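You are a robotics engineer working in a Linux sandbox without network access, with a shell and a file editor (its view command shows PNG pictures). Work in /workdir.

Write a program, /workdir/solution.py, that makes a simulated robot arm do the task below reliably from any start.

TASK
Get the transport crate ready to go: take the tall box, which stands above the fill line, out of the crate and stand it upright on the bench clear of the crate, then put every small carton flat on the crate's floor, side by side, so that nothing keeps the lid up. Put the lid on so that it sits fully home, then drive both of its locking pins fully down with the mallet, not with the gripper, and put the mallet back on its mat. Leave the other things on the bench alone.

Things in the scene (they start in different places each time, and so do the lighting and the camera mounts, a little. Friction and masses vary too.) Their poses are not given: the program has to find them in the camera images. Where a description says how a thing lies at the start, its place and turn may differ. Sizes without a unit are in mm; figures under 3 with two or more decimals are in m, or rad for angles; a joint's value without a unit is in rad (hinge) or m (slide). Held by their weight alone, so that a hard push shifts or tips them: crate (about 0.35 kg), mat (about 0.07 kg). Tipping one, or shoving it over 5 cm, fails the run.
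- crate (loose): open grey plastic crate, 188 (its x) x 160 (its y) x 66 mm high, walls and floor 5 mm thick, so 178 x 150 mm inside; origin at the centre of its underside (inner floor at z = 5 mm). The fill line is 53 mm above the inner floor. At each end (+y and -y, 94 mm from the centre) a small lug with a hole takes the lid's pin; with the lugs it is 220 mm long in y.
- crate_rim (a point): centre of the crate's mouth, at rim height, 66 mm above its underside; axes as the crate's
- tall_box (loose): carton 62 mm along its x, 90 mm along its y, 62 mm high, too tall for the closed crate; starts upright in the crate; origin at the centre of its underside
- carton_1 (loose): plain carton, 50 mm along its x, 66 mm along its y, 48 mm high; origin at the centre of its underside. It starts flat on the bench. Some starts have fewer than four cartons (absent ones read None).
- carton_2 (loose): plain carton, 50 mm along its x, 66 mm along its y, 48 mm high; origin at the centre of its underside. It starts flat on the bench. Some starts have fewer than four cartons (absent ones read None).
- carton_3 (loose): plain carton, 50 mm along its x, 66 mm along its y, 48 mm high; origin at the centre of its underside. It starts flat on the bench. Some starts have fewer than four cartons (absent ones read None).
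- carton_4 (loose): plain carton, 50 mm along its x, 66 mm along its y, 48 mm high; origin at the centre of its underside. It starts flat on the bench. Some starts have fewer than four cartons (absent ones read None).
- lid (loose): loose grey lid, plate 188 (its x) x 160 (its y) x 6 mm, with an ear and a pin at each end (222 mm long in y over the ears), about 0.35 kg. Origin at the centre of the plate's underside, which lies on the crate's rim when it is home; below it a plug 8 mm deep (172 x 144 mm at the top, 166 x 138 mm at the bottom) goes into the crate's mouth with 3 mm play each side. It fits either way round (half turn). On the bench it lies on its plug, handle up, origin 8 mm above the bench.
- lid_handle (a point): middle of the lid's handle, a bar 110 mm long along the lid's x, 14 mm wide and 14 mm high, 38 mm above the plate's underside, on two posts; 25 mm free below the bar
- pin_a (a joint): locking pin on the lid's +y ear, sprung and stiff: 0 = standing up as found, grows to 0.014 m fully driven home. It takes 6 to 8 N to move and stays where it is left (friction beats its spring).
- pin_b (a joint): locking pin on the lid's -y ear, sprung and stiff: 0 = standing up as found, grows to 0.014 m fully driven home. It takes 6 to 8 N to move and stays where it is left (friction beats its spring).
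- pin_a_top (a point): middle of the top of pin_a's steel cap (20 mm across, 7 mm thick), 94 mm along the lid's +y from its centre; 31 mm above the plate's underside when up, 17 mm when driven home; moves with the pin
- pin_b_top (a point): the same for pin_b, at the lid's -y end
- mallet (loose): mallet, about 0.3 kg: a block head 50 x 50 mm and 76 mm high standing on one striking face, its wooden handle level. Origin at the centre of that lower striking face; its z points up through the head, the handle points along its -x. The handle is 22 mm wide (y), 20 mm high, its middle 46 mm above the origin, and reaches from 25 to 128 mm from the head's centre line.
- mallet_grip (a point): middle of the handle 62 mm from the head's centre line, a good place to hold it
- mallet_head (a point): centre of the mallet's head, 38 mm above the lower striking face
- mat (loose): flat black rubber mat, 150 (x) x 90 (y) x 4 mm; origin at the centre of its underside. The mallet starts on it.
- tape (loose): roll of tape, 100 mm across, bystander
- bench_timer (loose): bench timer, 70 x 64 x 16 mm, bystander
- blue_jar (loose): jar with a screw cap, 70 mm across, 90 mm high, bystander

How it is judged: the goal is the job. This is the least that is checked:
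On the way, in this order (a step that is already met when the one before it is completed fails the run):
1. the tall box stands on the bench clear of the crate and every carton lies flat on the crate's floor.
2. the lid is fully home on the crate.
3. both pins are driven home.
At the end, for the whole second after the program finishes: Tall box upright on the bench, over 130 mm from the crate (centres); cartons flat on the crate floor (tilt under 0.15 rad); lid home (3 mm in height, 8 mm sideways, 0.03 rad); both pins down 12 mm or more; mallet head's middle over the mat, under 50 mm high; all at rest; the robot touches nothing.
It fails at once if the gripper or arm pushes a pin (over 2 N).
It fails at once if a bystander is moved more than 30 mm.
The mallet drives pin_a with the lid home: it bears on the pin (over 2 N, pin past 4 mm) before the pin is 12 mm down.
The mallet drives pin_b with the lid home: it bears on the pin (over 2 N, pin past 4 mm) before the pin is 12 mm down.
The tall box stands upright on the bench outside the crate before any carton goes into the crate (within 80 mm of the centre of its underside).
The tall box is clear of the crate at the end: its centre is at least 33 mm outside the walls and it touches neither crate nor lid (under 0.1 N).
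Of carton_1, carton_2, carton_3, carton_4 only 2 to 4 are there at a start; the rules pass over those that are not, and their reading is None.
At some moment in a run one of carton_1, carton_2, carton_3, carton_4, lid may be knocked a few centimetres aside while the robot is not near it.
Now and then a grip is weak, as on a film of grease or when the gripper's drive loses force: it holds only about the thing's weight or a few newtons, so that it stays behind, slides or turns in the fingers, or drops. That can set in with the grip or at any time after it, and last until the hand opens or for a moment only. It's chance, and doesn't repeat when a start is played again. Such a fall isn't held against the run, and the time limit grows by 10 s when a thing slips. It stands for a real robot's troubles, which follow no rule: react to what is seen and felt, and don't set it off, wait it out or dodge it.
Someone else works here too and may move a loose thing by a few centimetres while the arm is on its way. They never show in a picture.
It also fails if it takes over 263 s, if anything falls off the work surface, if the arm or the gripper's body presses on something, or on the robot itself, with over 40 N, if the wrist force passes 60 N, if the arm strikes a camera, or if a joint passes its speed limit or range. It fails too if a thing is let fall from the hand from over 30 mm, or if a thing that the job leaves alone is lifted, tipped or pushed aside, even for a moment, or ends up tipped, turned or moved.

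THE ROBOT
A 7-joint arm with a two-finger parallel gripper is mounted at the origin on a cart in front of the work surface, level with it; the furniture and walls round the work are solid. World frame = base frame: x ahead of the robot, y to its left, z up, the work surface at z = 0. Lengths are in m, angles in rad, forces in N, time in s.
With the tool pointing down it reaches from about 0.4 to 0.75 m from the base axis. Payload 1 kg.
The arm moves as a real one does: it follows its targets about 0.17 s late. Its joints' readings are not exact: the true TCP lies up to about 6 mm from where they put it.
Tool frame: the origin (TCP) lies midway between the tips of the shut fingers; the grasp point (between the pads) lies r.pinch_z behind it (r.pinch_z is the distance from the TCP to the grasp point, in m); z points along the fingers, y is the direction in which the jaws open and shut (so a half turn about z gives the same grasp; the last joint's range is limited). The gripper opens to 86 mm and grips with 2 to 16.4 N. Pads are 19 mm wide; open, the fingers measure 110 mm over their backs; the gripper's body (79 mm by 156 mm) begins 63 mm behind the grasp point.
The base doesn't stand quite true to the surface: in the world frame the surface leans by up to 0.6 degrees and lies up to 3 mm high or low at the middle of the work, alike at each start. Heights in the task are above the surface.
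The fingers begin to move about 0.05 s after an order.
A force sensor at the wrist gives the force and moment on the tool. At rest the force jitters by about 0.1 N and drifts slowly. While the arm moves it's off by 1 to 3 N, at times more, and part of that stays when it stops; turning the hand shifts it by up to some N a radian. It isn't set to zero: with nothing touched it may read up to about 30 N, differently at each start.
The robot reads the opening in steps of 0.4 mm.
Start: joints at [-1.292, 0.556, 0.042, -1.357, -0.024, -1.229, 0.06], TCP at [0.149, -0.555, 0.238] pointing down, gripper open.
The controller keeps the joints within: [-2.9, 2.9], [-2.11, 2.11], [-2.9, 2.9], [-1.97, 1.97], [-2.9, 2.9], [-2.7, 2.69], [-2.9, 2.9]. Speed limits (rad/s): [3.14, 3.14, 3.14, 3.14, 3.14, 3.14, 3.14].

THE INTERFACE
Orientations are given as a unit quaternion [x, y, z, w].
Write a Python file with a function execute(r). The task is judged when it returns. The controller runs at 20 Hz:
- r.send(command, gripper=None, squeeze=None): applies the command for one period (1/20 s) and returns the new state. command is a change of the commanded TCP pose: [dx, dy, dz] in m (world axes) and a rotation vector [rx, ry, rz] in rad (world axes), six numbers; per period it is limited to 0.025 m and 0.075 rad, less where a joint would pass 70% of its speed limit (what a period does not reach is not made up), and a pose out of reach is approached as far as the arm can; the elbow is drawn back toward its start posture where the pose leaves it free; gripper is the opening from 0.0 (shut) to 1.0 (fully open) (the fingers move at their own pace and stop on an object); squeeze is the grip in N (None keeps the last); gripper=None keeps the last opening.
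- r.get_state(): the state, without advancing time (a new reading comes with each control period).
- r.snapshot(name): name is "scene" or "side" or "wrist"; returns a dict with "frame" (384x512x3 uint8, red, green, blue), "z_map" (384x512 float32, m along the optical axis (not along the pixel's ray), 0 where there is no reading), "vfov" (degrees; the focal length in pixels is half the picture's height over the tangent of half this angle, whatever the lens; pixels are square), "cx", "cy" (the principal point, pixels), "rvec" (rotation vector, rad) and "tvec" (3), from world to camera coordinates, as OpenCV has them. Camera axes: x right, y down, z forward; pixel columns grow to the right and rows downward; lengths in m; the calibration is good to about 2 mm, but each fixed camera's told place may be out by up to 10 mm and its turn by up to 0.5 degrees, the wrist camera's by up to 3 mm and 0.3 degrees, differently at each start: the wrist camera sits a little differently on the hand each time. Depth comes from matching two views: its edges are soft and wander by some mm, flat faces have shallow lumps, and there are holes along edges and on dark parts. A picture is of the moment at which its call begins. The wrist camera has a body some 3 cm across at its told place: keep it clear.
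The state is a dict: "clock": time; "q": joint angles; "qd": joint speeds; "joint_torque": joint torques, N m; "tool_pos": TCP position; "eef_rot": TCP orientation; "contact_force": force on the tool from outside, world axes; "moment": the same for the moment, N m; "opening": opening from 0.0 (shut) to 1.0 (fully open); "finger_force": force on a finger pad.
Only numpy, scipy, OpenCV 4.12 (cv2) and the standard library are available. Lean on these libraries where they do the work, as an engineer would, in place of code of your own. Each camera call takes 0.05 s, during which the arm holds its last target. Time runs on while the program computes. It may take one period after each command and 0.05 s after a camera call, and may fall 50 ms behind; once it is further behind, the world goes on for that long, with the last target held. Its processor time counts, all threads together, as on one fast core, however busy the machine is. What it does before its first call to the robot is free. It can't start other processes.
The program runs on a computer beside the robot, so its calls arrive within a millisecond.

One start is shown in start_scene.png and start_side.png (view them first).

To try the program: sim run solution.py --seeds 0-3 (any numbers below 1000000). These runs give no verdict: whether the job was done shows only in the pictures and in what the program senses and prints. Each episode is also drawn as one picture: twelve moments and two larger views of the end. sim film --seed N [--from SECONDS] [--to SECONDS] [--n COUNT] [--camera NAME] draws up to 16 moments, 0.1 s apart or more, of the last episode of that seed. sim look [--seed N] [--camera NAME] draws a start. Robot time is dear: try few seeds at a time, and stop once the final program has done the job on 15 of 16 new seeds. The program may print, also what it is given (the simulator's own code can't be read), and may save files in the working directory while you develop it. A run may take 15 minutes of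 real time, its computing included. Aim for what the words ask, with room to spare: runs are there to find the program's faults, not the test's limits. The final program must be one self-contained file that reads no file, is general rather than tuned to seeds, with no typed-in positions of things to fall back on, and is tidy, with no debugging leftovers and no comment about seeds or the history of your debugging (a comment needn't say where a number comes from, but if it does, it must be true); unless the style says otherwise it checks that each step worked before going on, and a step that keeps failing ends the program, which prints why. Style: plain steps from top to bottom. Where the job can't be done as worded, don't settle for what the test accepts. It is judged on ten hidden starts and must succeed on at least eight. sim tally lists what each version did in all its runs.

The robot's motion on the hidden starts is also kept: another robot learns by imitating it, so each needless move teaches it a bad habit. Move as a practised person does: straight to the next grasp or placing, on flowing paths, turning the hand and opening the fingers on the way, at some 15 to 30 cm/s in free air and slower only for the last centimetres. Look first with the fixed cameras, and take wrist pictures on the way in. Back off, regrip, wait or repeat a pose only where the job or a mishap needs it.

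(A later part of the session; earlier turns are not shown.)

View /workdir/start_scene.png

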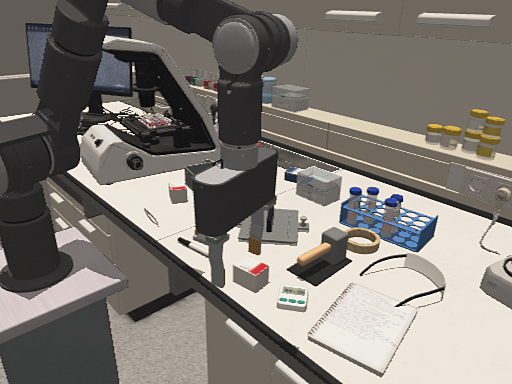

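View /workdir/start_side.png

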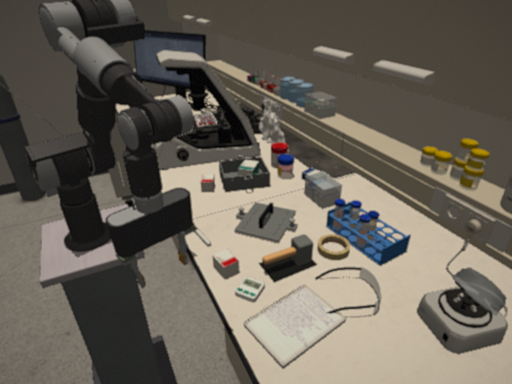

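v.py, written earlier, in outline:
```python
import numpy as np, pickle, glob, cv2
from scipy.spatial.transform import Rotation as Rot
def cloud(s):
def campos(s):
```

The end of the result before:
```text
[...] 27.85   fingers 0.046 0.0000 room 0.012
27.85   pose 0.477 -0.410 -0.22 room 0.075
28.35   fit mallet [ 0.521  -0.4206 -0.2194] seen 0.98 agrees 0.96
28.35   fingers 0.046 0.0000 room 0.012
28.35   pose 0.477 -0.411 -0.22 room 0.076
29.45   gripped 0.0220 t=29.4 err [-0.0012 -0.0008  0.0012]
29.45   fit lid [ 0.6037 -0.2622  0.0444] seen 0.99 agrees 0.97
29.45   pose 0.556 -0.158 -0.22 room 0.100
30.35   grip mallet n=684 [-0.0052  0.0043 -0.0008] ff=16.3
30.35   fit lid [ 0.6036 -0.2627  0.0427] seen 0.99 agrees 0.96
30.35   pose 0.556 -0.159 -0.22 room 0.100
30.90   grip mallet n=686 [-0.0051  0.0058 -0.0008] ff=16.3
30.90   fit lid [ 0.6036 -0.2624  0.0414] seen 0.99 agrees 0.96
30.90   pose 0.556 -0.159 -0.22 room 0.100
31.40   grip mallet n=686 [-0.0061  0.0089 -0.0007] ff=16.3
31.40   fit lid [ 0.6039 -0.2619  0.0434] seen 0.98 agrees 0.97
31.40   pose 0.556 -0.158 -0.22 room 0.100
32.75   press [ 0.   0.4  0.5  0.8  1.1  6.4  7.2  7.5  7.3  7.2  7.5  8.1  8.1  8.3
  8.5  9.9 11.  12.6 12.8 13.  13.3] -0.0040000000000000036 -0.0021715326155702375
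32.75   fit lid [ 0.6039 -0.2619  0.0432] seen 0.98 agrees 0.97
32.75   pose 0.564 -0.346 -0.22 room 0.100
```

```bash
cd /workdir; cat > tr.py <<'E'
import pickle,sys,numpy as np
np.set_printoptions(precision=1,suppress=True,linewidth=200)
log=pickle.load(open('d/s%s.pkl'%sys.argv[1],'rb'));a,b=map(float,sys.argv[2:4])
c=np.array([0.149,-0.555,0.238]);f0=None
for k,x,s in log:
    if k=='send':
        c=c+x[0][:3]
        if a<=s['clock']<=b:
            if f0 is None:f0=np.array(s['contact_force']);m0=np.array(s['moment'])
            print('%.2f'%s['clock'],c*1000,(s['tool_pos']-c)*1000,'F',s['contact_force']-f0,'M',(s['moment']-m0)*100,'op %.1f/%.0f ff %.1f'%(s['opening']*86,x[1]*86,s['finger_force']))
E
python3 tr.py 3 25.9 27.2; echo; python3 tr.py 3 6.3 7.4; echo;  python3 tr.py 3 3.9 4.8
```

View /workdir/pics/film_25_3.png

```text
25.90 [ 601.1 -258.5  121.5] [-4.  16.3 13.1] F [0. 0. 0.] M [0. 0. 0.] op 14.1/0 ff 16.4
25.95 [ 601.3 -259.8  116.9] [-4.1  9.8 14.7] F [-0.2 -0.8 -1.7] M [-2.9 -1.  -0.2] op 14.1/0 ff 16.4
26.00 [ 601.3 -259.9  116.6] [-4.   5.  11.5] F [-0.5  0.8 -1.4] M [-1.8 -3.3 -0.2] op 14.1/0 ff 16.4
26.10 [ 601.3 -259.9  111.1] [-3.3  2.5  9.7] F [-0.2  2.8 -2.3] M [21.   2.9  0.9] op 14.1/0 ff 16.4
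26.15 [ 601.3 -259.9  105.6] [-2.6  2.6 12.6] F [-0.5  2.3 -0.9] M [13.9  8.9 -0.1] op 14.1/0 ff 16.4
26.20 [ 601.3 -259.9  100.4] [-0.5  2.4 15.5] F [-0.2  2.3 -0.4] M [17.7 -1.1 -0.6] op 14.1/0 ff 16.4
26.25 [ 601.3 -259.9   96.8] [ 1.7  2.1 15.6] F [0.5 1.6 0.1] M [ 10.8 -10.1  -0.6] op 14.1/0 ff 16.4
26.30 [ 601.3 -259.9   95.1] [ 2.6  2.  12.9] F [ 0.5  2.5 -1.1] M [23.7 -8.  -0.4] op 14.1/0 ff 16.4
26.35 [ 601.3 -259.9   94.7] [2.5 0.9 9.1] F [ 0.1  2.1 -1.6] M [19.  -0.8 -0. ] op 14.1/0 ff 16.4
26.40 [ 601.3 -259.9   93.2] [ 2.1 -1.1  7.7] F [ 0.7  1.5 -1.5] M [13.8 -6.3 -0.6] op 14.1/0 ff 16.4
26.45 [ 601.3 -259.9   91.7] [ 1.3 -2.9  7.2] F [-0.1  1.5 -1.1] M [ 5.8  1.9 -0.1] op 14.1/0 ff 16.4
26.50 [ 601.3 -259.9   90.2] [ 1.  -2.9  7.2] F [-0.8  1.6 -0.3] M [24.2  7.9 -2.9] op 14.1/0 ff 16.4
26.55 [ 601.3 -259.9   89.4] [ 1.3 -2.4  6.2] F [-0.3  1.5 -0.5] M [12.6 -3.8  3.7] op 14.1/0 ff 16.4
26.60 [ 601.3 -259.9   88.7] [ 1.6 -2.1  6.1] F [0.4 2.1 9.1] M [33.9  6.3 -0.1] op 14.1/0 ff 16.4
26.65 [ 602.9 -262.    94.8] [-0.   0.  -0.1] F [-1.5  2.3  7.5] M [35.6 17.2  0.3] op 14.1/0 ff 16.4
26.70 [ 602.9 -262.    94.8] [-0.   0.  -0.1] F [-1.2  2.2  8.4] M [27.9 12.7 -2.1] op 14.1/0 ff 16.4
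26.75 [ 602.9 -262.    94.8] [-0.   0.  -0.1] F [-0.2  2.   7.7] M [26.2 -2.3 -2. ] op 14.1/28 ff 16.4
26.80 [ 602.9 -262.    94.8] [-0.8  0.2 -0.8] F [0.2 1.6 3.6] M [13.5 -1.  -0.6] op 18.0/28 ff 0.0
26.85 [ 602.9 -262.    94.8] [-2.   0.6 -1.9] F [-0.5  1.9  2.8] M [15.6  1.6 -0.2] op 24.2/28 ff 0.0
26.90 [ 602.9 -262.    94.8] [-1.9  0.4 -1.7] F [-0.4  1.6  3. ] M [14.4 -0.4 -0.1] op 26.7/28 ff 0.0
26.95 [ 602.9 -262.    94.8] [-1.1  0.  -0.9] F [0.  1.7 3.2] M [13.6 -2.4 -0.3] op 27.4/28 ff 0.0
27.00 [ 602.9 -262.    94.8] [-0.6 -0.1 -0.3] F [0.1 1.5 3.4] M [13.7 -2.6 -0.3] op 27.8/28 ff 0.0
27.05 [ 602.9 -262.    96.6] [-0.5 -0.2 -1.8] F [-0.1  1.7  3.4] M [13.7 -2.1 -0.5] op 28.2/46 ff 0.0
27.10 [ 602.9 -262.   100.1] [-0.6 -0.  -5.2] F [-0.2  1.8  2.9] M [14.8 -1.6  0.1] op 32.1/46 ff 0.0
27.15 [ 602.9 -262.   105.3] [-0.9  0.1 -9.8] F [-0.3  1.6  3. ] M [14.2 -1.6 -0.5] op 39.3/46 ff 0.0
27.20 [ 602.8 -262.1  111.8] [ -1.    0.3 -15.3] F [-0.6  1.4  2.8] M [14.3 -2.8 -0.8] op 43.7/46 ff 0.0

6.30 [672. -66.  69.] [ 1.1 -2.5 15.3] F [0. 0. 0.] M [0. 0. 0.] op 62.1/0 ff 16.4
6.35 [672.  -66.   63.5] [ 0.3 -2.4 15.8] F [-0.7  0.7 -0.6] M [-0.2  8.  -0.8] op 62.1/0 ff 16.4
6.40 [672. -66.  58.] [ 0.9 -2.4 17.1] F [ 0.5  0.4 -0.2] M [-1.4  2.9 -0.7] op 62.1/0 ff 16.4
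6.45 [672.  -66.   52.5] [ 1.5 -2.3 18.3] F [ 0.4 -0.6  0.8] M [-1.7 -0.2 -0.2] op 62.1/0 ff 16.4
6.50 [672.  -66.   47.1] [ 1.3 -2.  18.5] F [-0.2 -0.3  0.9] M [-0.9  1.3  0.5] op 62.1/0 ff 16.4
6.55 [672.  -66.   43.2] [ 0.8 -1.7 16.7] F [-0.4  0.   0.1] M [-0.1  2.4 -0. ] op 62.1/0 ff 16.4
6.60 [672.  -66.   41.3] [ 0.3 -1.5 12.9] F [ 0.3 -0.2  1.2] M [-0.2  2.9 -0.4] op 62.1/0 ff 16.4
6.65 [672.  -66.   40.6] [-0.2 -1.4  8.7] F [ 0.2  0.6 -0.5] M [-0.   2.4 -0.3] op 62.1/0 ff 16.4
6.70 [672.  -66.   39.1] [-0.6 -1.4  6.5] F [-0.3  0.3 -0.3] M [ 0.2  4.  -0.5] op 62.1/0 ff 16.4
6.75 [672.  -66.   37.6] [-0.5 -1.5  5.7] F [0.2 0.2 0.2] M [-0.3  4.4  0.1] op 62.1/0 ff 16.4
6.80 [672.  -66.   36.1] [ 0.1 -1.6  5.9] F [ 0.1 -0.5  0.1] M [-1.9  2.  -0.3] op 62.1/0 ff 16.4
6.85 [672.  -66.   35.3] [ 0.5 -1.4  5.3] F [-0.2 -0.2  0.1] M [ 0.1  1.7 -0.9] op 62.1/0 ff 16.4
6.90 [672.  -66.   34.6] [ 0.4 -1.2  4.6] F [ 0.1 -0.3 -0.1] M [-0.6  2.5  0.1] op 62.1/0 ff 16.4
6.95 [672.  -66.   34.6] [ 0.1 -0.9  3.1] F [-0.2 -0.1 -0.1] M [0.  3.4 0.1] op 62.1/0 ff 16.4
7.00 [672.  -66.   34.6] [-0.1 -0.7  2. ] F [ 0.2 -0.4  0.2] M [-0.3  2.8 -0.2] op 62.1/76 ff 16.4
7.05 [672.  -66.   34.6] [ 0.1 -0.7  1.7] F [ 0.1 -0.4  1.7] M [-1.   2.7 -0.8] op 66.1/76 ff 0.0
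7.10 [672.  -66.   34.6] [ 0.4 -0.8  1.8] F [ 0.1 -0.4  2. ] M [-1.5  1.3  0.1] op 72.2/76 ff 0.0
7.15 [672.  -66.   34.6] [ 0.2 -0.9  1.6] F [ 0.3 -0.4  1.5] M [-0.9  2.9 -0.1] op 74.7/76 ff 0.0
7.20 [672.  -66.   34.6] [-0.1 -0.7  1.1] F [-0.  -0.4  1.8] M [-0.1  2.7 -0.5] op 75.8/76 ff 0.0
7.25 [672.  -66.   34.6] [-0.3 -0.6  0.8] F [ 0.3 -0.4  1.7] M [-0.8  3.  -0.1] op 75.8/76 ff 0.0
7.30 [672.  -66.   36.3] [-0.4 -0.5 -1.1] F [ 0.1 -0.4  1.7] M [-0.3  1.9 -0.7] op 76.2/76 ff 0.0
7.35 [672.  -66.   39.8] [-0.7 -0.3 -4.7] F [-0.2 -0.4  1.6] M [-1.3  2.6 -0.1] op 76.2/76 ff 0.0
7.40 [672.  -66.   45.1] [-0.7 -0.2 -9.9] F [ 0.1 -0.5  1.5] M [-1.6  1.3 -0.4] op 76.2/76 ff 0.0

3.90 [ 596.7 -278.7   53.5] [ 1.3 -1.  18.7] F [0. 0. 0.] M [0. 0. 0.] op 71.8/72 ff 0.0
3.95 [ 596.7 -278.7   48. ] [ 1.  -0.5 18.4] F [0.  0.2 0. ] M [ 1.  -0.7  0.5] op 71.8/72 ff 0.0
4.00 [ 596.7 -278.7   43.2] [ 0.8 -0.4 17.4] F [ 0.2 -0.7  0.3] M [ 0.3 -1.2  1. ] op 71.8/72 ff 0.0
4.05 [ 596.7 -278.7   41. ] [ 0.6 -0.4 14. ] F [-0.4 -0.5  0.2] M [ 0.1 -1.1  0.2] op 71.8/72 ff 0.0
4.10 [ 596.7 -278.7   39.7] [ 0.1 -0.2 10.2] F [-0.1 -0.2 -0.2] M [-0.3 -1.6  0. ] op 71.8/72 ff 0.0
4.15 [ 596.7 -278.7   39. ] [-0.4 -0.1  6.8] F [ 0.1 -0.2 -1.1] M [ 0.3 -0.1  0.6] op 71.8/72 ff 0.0
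4.20 [ 596.7 -278.7   38.6] [-0.5 -0.   4.4] F [ 0.6  0.1 -0.7] M [ 0.5 -0.7  0.9] op 71.8/72 ff 0.0
4.25 [ 596.7 -278.7   38.6] [-0.3 -0.2  2.9] F [ 0.  -0.2 -0.3] M [ 0.1 -2.1  1.1] op 71.8/0 ff 0.0
4.30 [ 596.7 -278.7   38.6] [-0.4  0.1  1.9] F [-0.1  0.5  1.3] M [22.4  0.1 -1.1] op 67.9/0 ff 0.6
4.35 [ 596.7 -278.7   38.6] [-0.5  0.5  1.4] F [-1.3  0.2 -0.3] M [ 7.2  8.4 -0.6] op 62.1/0 ff 16.4
4.40 [ 596.7 -278.7   38.6] [-0.4  0.4  1.4] F [-0.3  0.2  2.6] M [21.4  1.4  1.4] op 62.1/0 ff 16.4
4.45 [ 596.7 -278.7   40.3] [-0.4  0.4 -0.4] F [-0.2  0.3  3.9] M [28.8  0.2  0.9] op 62.1/0 ff 16.4
4.50 [ 596.7 -278.7   43.8] [-0.4  0.4 -3.8] F [ 0.3 -0.   3.4] M [16.3 -9.1 -0.7] op 62.1/0 ff 16.4
4.55 [ 596.7 -278.7   49.1] [-0.4  0.5 -9.1] F [ 0.6 -0.3  1.9] M [  5.2 -12.7  -1.7] op 62.1/0 ff 16.4
4.60 [ 596.7 -278.7   56.1] [ -1.2   0.6 -16.1] F [0.3 0.1 0.9] M [ -6.8 -18.4   0.2] op 62.1/0 ff 16.4
4.65 [ 596.7 -278.7   64.8] [ -3.2   1.2 -24.4] F [ 0.2 -0.1 -2. ] M [-3.  -5.6  1.5] op 62.1/0 ff 16.4
4.70 [ 596.7 -278.7   75.3] [ -5.7   2.2 -32.5] F [-0.7  0.5 -3.1] M [2.5 5.  1.3] op 62.1/0 ff 16.4
4.75 [ 596.7 -278.7   87.3] [ -5.8   2.2 -37.6] F [-0.6  0.4 -3.8] M [2.5 5.6 0.3] op 62.1/0 ff 16.4
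4.80 [ 596.8 -278.5   97.2] [ -3.8   1.  -36.9] F [-0.2  0.2 -4.2] M [-0.2 -3.6  0.6] op 62.1/0 ff 16.4
```

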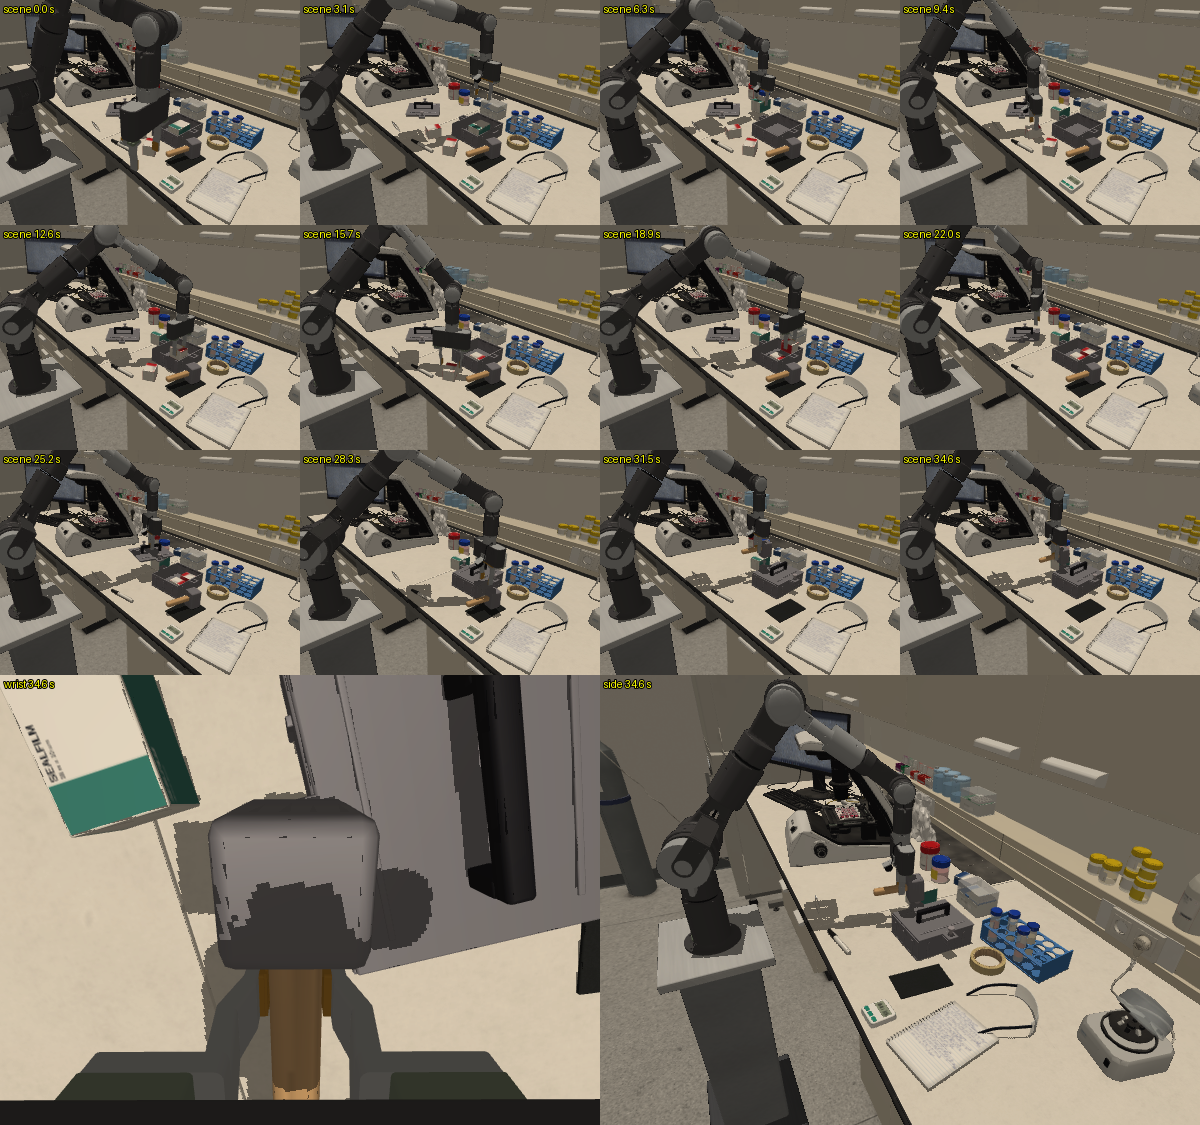

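```bash
cd /workdir; cat > sh.py <<'E'
import pickle,sys,numpy as np,cv2
from v import cloud
log=pickle.load(open('d/s%s.pkl'%sys.argv[1],'rb'));a,b=map(float,sys.argv[2:4]);t=0;ims=[]
for k,x,s in log:
    if k!='snap':t=s['clock']
    elif a<=t<=b and x=='wrist':
        P,m=cloud(s)
        h=cv2.applyColorMap(np.clip((P[...,2]+0.01)/0.13*255,0,255).astype(np.uint8),cv2.COLORMAP_TURBO);h[~m]=0
        im=np.hstack([cv2.convertScaleAbs(s['frame'][...,::-1],alpha=1.3),h]).copy();cv2.putText(im,'%.2f'%t,(5,20),0,0.6,(0,0,255),2);ims.append(im)
ims=ims[::int(sys.argv[4]) if len(sys.argv)>4 else 1][:8]
if len(ims)%2:ims.append(ims[0]*0)
cv2.imwrite('a.png',np.vstack([np.hstack(ims[i:i+2]) for i in range(0,len(ims),2)]))
E
python3 sh.py 3 25.4 31; python3 tr.py 3 31.5 33.1
```

View /workdir/a.png

```text
31.50 [ 555.9 -158.3  143.7] [ 0.4 -2.3 13.6] F [0. 0. 0.] M [0. 0. 0.] op 22.0/0 ff 16.3
31.55 [ 555.9 -158.2  138.2] [-0.6 -1.9 15.2] F [-0.8 -0.6 -0.1] M [-2.2  8.6 -0.2] op 22.0/0 ff 16.3
31.60 [ 555.9 -158.2  135. ] [-0.2 -2.3 14.8] F [-0.4 -1.5  0.9] M [-9.1  1.8 -0.4] op 22.0/0 ff 16.3
31.65 [ 555.9 -158.2  133.3] [ 0.2 -2.6 12.3] F [-0.1 -1.5  1.1] M [-11.5  -4.3  -1.7] op 22.0/0 ff 16.3
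31.70 [ 555.9 -158.2  133.1] [-0.4 -1.9  8. ] F [-0.1 -1.1 -0. ] M [-7.   0.5 -0.2] op 22.0/0 ff 16.3
31.75 [ 555.9 -158.2  131.6] [-1.2 -1.1  5.9] F [-0.2 -1.9 -0.9] M [-6.3  5.8 -0.7] op 22.0/0 ff 16.3
31.80 [ 555.9 -158.2  130.1] [-1.1 -0.8  5.2] F [-0.8 -1.2 -0.5] M [-5.2  4.9 -0.8] op 22.0/0 ff 16.3
31.85 [ 555.9 -158.2  128.6] [-0.4 -1.   5.4] F [-0.1 -1.5 -0.5] M [-7.3  0.3 -0.8] op 22.0/0 ff 16.3
31.90 [ 555.9 -158.2  127.1] [ 0.1 -1.2  5.7] F [ 0.  -1.2 -0.1] M [-8.7 -0.7 -0.8] op 22.0/0 ff 16.3
31.95 [ 555.9 -158.2  125.6] [ 0.1 -1.2  5.7] F [-0.  -1.5  0.2] M [-8.2  1.1 -0.5] op 22.0/0 ff 16.3
32.00 [ 555.9 -158.2  124.1] [-0.2 -1.   6. ] F [-2.  -0.4  5.4] M [5.9 8.8 1.8] op 22.0/0 ff 16.3
32.05 [ 555.9 -158.2  122.6] [ 0.6 -1.3  7.3] F [-1.6 -0.7  6.3] M [3.  8.2 1.2] op 22.0/0 ff 16.3
32.10 [ 555.9 -158.2  121.1] [ 1.5 -1.6  7.8] F [-1.3 -1.4  6.5] M [-1.1  3.1  1.4] op 22.0/0 ff 16.3
32.15 [ 555.9 -158.2  119.6] [ 1.4 -1.5  7.4] F [-1.3 -1.1  6.4] M [-4.9 -4.8 -0.2] op 22.0/0 ff 16.3
32.20 [ 555.9 -158.2  118.1] [ 1.4 -1.4  7. ] F [-1.3 -1.1  6.3] M [-8.5 -9.4 -0.1] op 22.0/0 ff 16.3
32.25 [ 555.9 -158.2  116.6] [ 1.4 -1.4  6.8] F [-0.7 -1.6  6.6] M [-10.4 -12.5  -1.2] op 22.0/0 ff 16.3
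32.30 [ 555.9 -158.2  115.1] [ 1.3 -1.4  6.6] F [-0.6 -1.3  7.2] M [-12.8 -16.2  -1.1] op 22.0/0 ff 16.3
32.35 [ 555.9 -158.2  113.6] [ 1.3 -1.3  6.4] F [-0.7 -1.9  7.1] M [-15.9 -20.4  -1.4] op 22.0/0 ff 16.3
32.40 [ 555.9 -158.2  112.8] [ 1.2 -1.2  5.6] F [-0.8 -1.8  7.3] M [-13.1 -25.2  -1.7] op 22.0/0 ff 16.3
32.45 [ 555.9 -158.2  112. ] [ 1.2 -1.1  4.8] F [-0.2 -2.   7.5] M [-14.6 -26.8   0.9] op 22.0/0 ff 16.4
32.50 [ 555.9 -158.2  111.3] [ 1.1 -1.   4.3] F [ 0.1 -2.   9. ] M [ -8.2 -23.4   2.6] op 22.0/0 ff 16.4
32.55 [ 555.9 -158.2  111.1] [ 0.3 -0.8  3.7] F [-1.9 -1.4 10. ] M [-6.5 -9.   0.8] op 22.0/0 ff 16.4
32.60 [ 555.9 -158.2  111.1] [-0.3 -0.7  3.1] F [-2.3 -1.4 11.6] M [-1.4 10.7  0.4] op 22.0/0 ff 16.4
32.65 [ 555.9 -158.2  111.1] [-1.  -0.6  2.5] F [-2.9 -0.8 11.8] M [ 3.8 18.5  0.8] op 22.0/0 ff 16.4
32.70 [ 555.9 -158.2  111.1] [-1.3 -0.5  2. ] F [-3.  -0.6 12.1] M [ 4.6 23.9  1.6] op 22.0/0 ff 16.4
32.75 [ 555.9 -158.2  111.1] [-1.5 -0.4  1.8] F [-3.4 -0.3 12.4] M [ 5.2 26.6  1.2] op 22.0/0 ff 16.4
32.80 [ 555.9 -158.2  112.9] [-1.6 -0.5  0. ] F [-3.6 -0.5 12.5] M [ 6.7 28.1  1.2] op 22.0/0 ff 16.4
32.85 [ 555.9 -158.2  116.4] [-1.5 -0.4 -3.4] F [-3.4 -0.5 12.1] M [ 4.9 26.5  1.4] op 22.0/0 ff 16.4
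32.90 [ 555.9 -158.2  121.6] [-1.6 -0.4 -8.7] F [-3.  -0.8 12.1] M [ 3.  24.7  1.1] op 22.0/0 ff 16.4
32.95 [ 555.9 -158.2  128.6] [ -1.6  -0.4 -15.7] F [-1.1 -1.5 10.3] M [-11.7 -14.5  -0.8] op 22.0/0 ff 16.4
33.00 [ 555.9 -158.2  137.4] [ -1.9  -0.2 -24.1] F [ 2.2 -2.9  3.7] M [-26.8 -52.2  -2. ] op 22.0/0 ff 16.4
33.05 [ 555.9 -158.4  144.1] [ -6.5   1.8 -29.6] F [ 0.1 -1.9 -1.5] M [-5.9  0.2 -0.3] op 22.0/0 ff 16.4
33.10 [ 556.  -159.5  149.3] [-10.3   4.3 -30.5] F [-3.5 -0.8 -2.2] M [ 5.1 32.6 -0.3] op 22.0/0 ff 16.4
```

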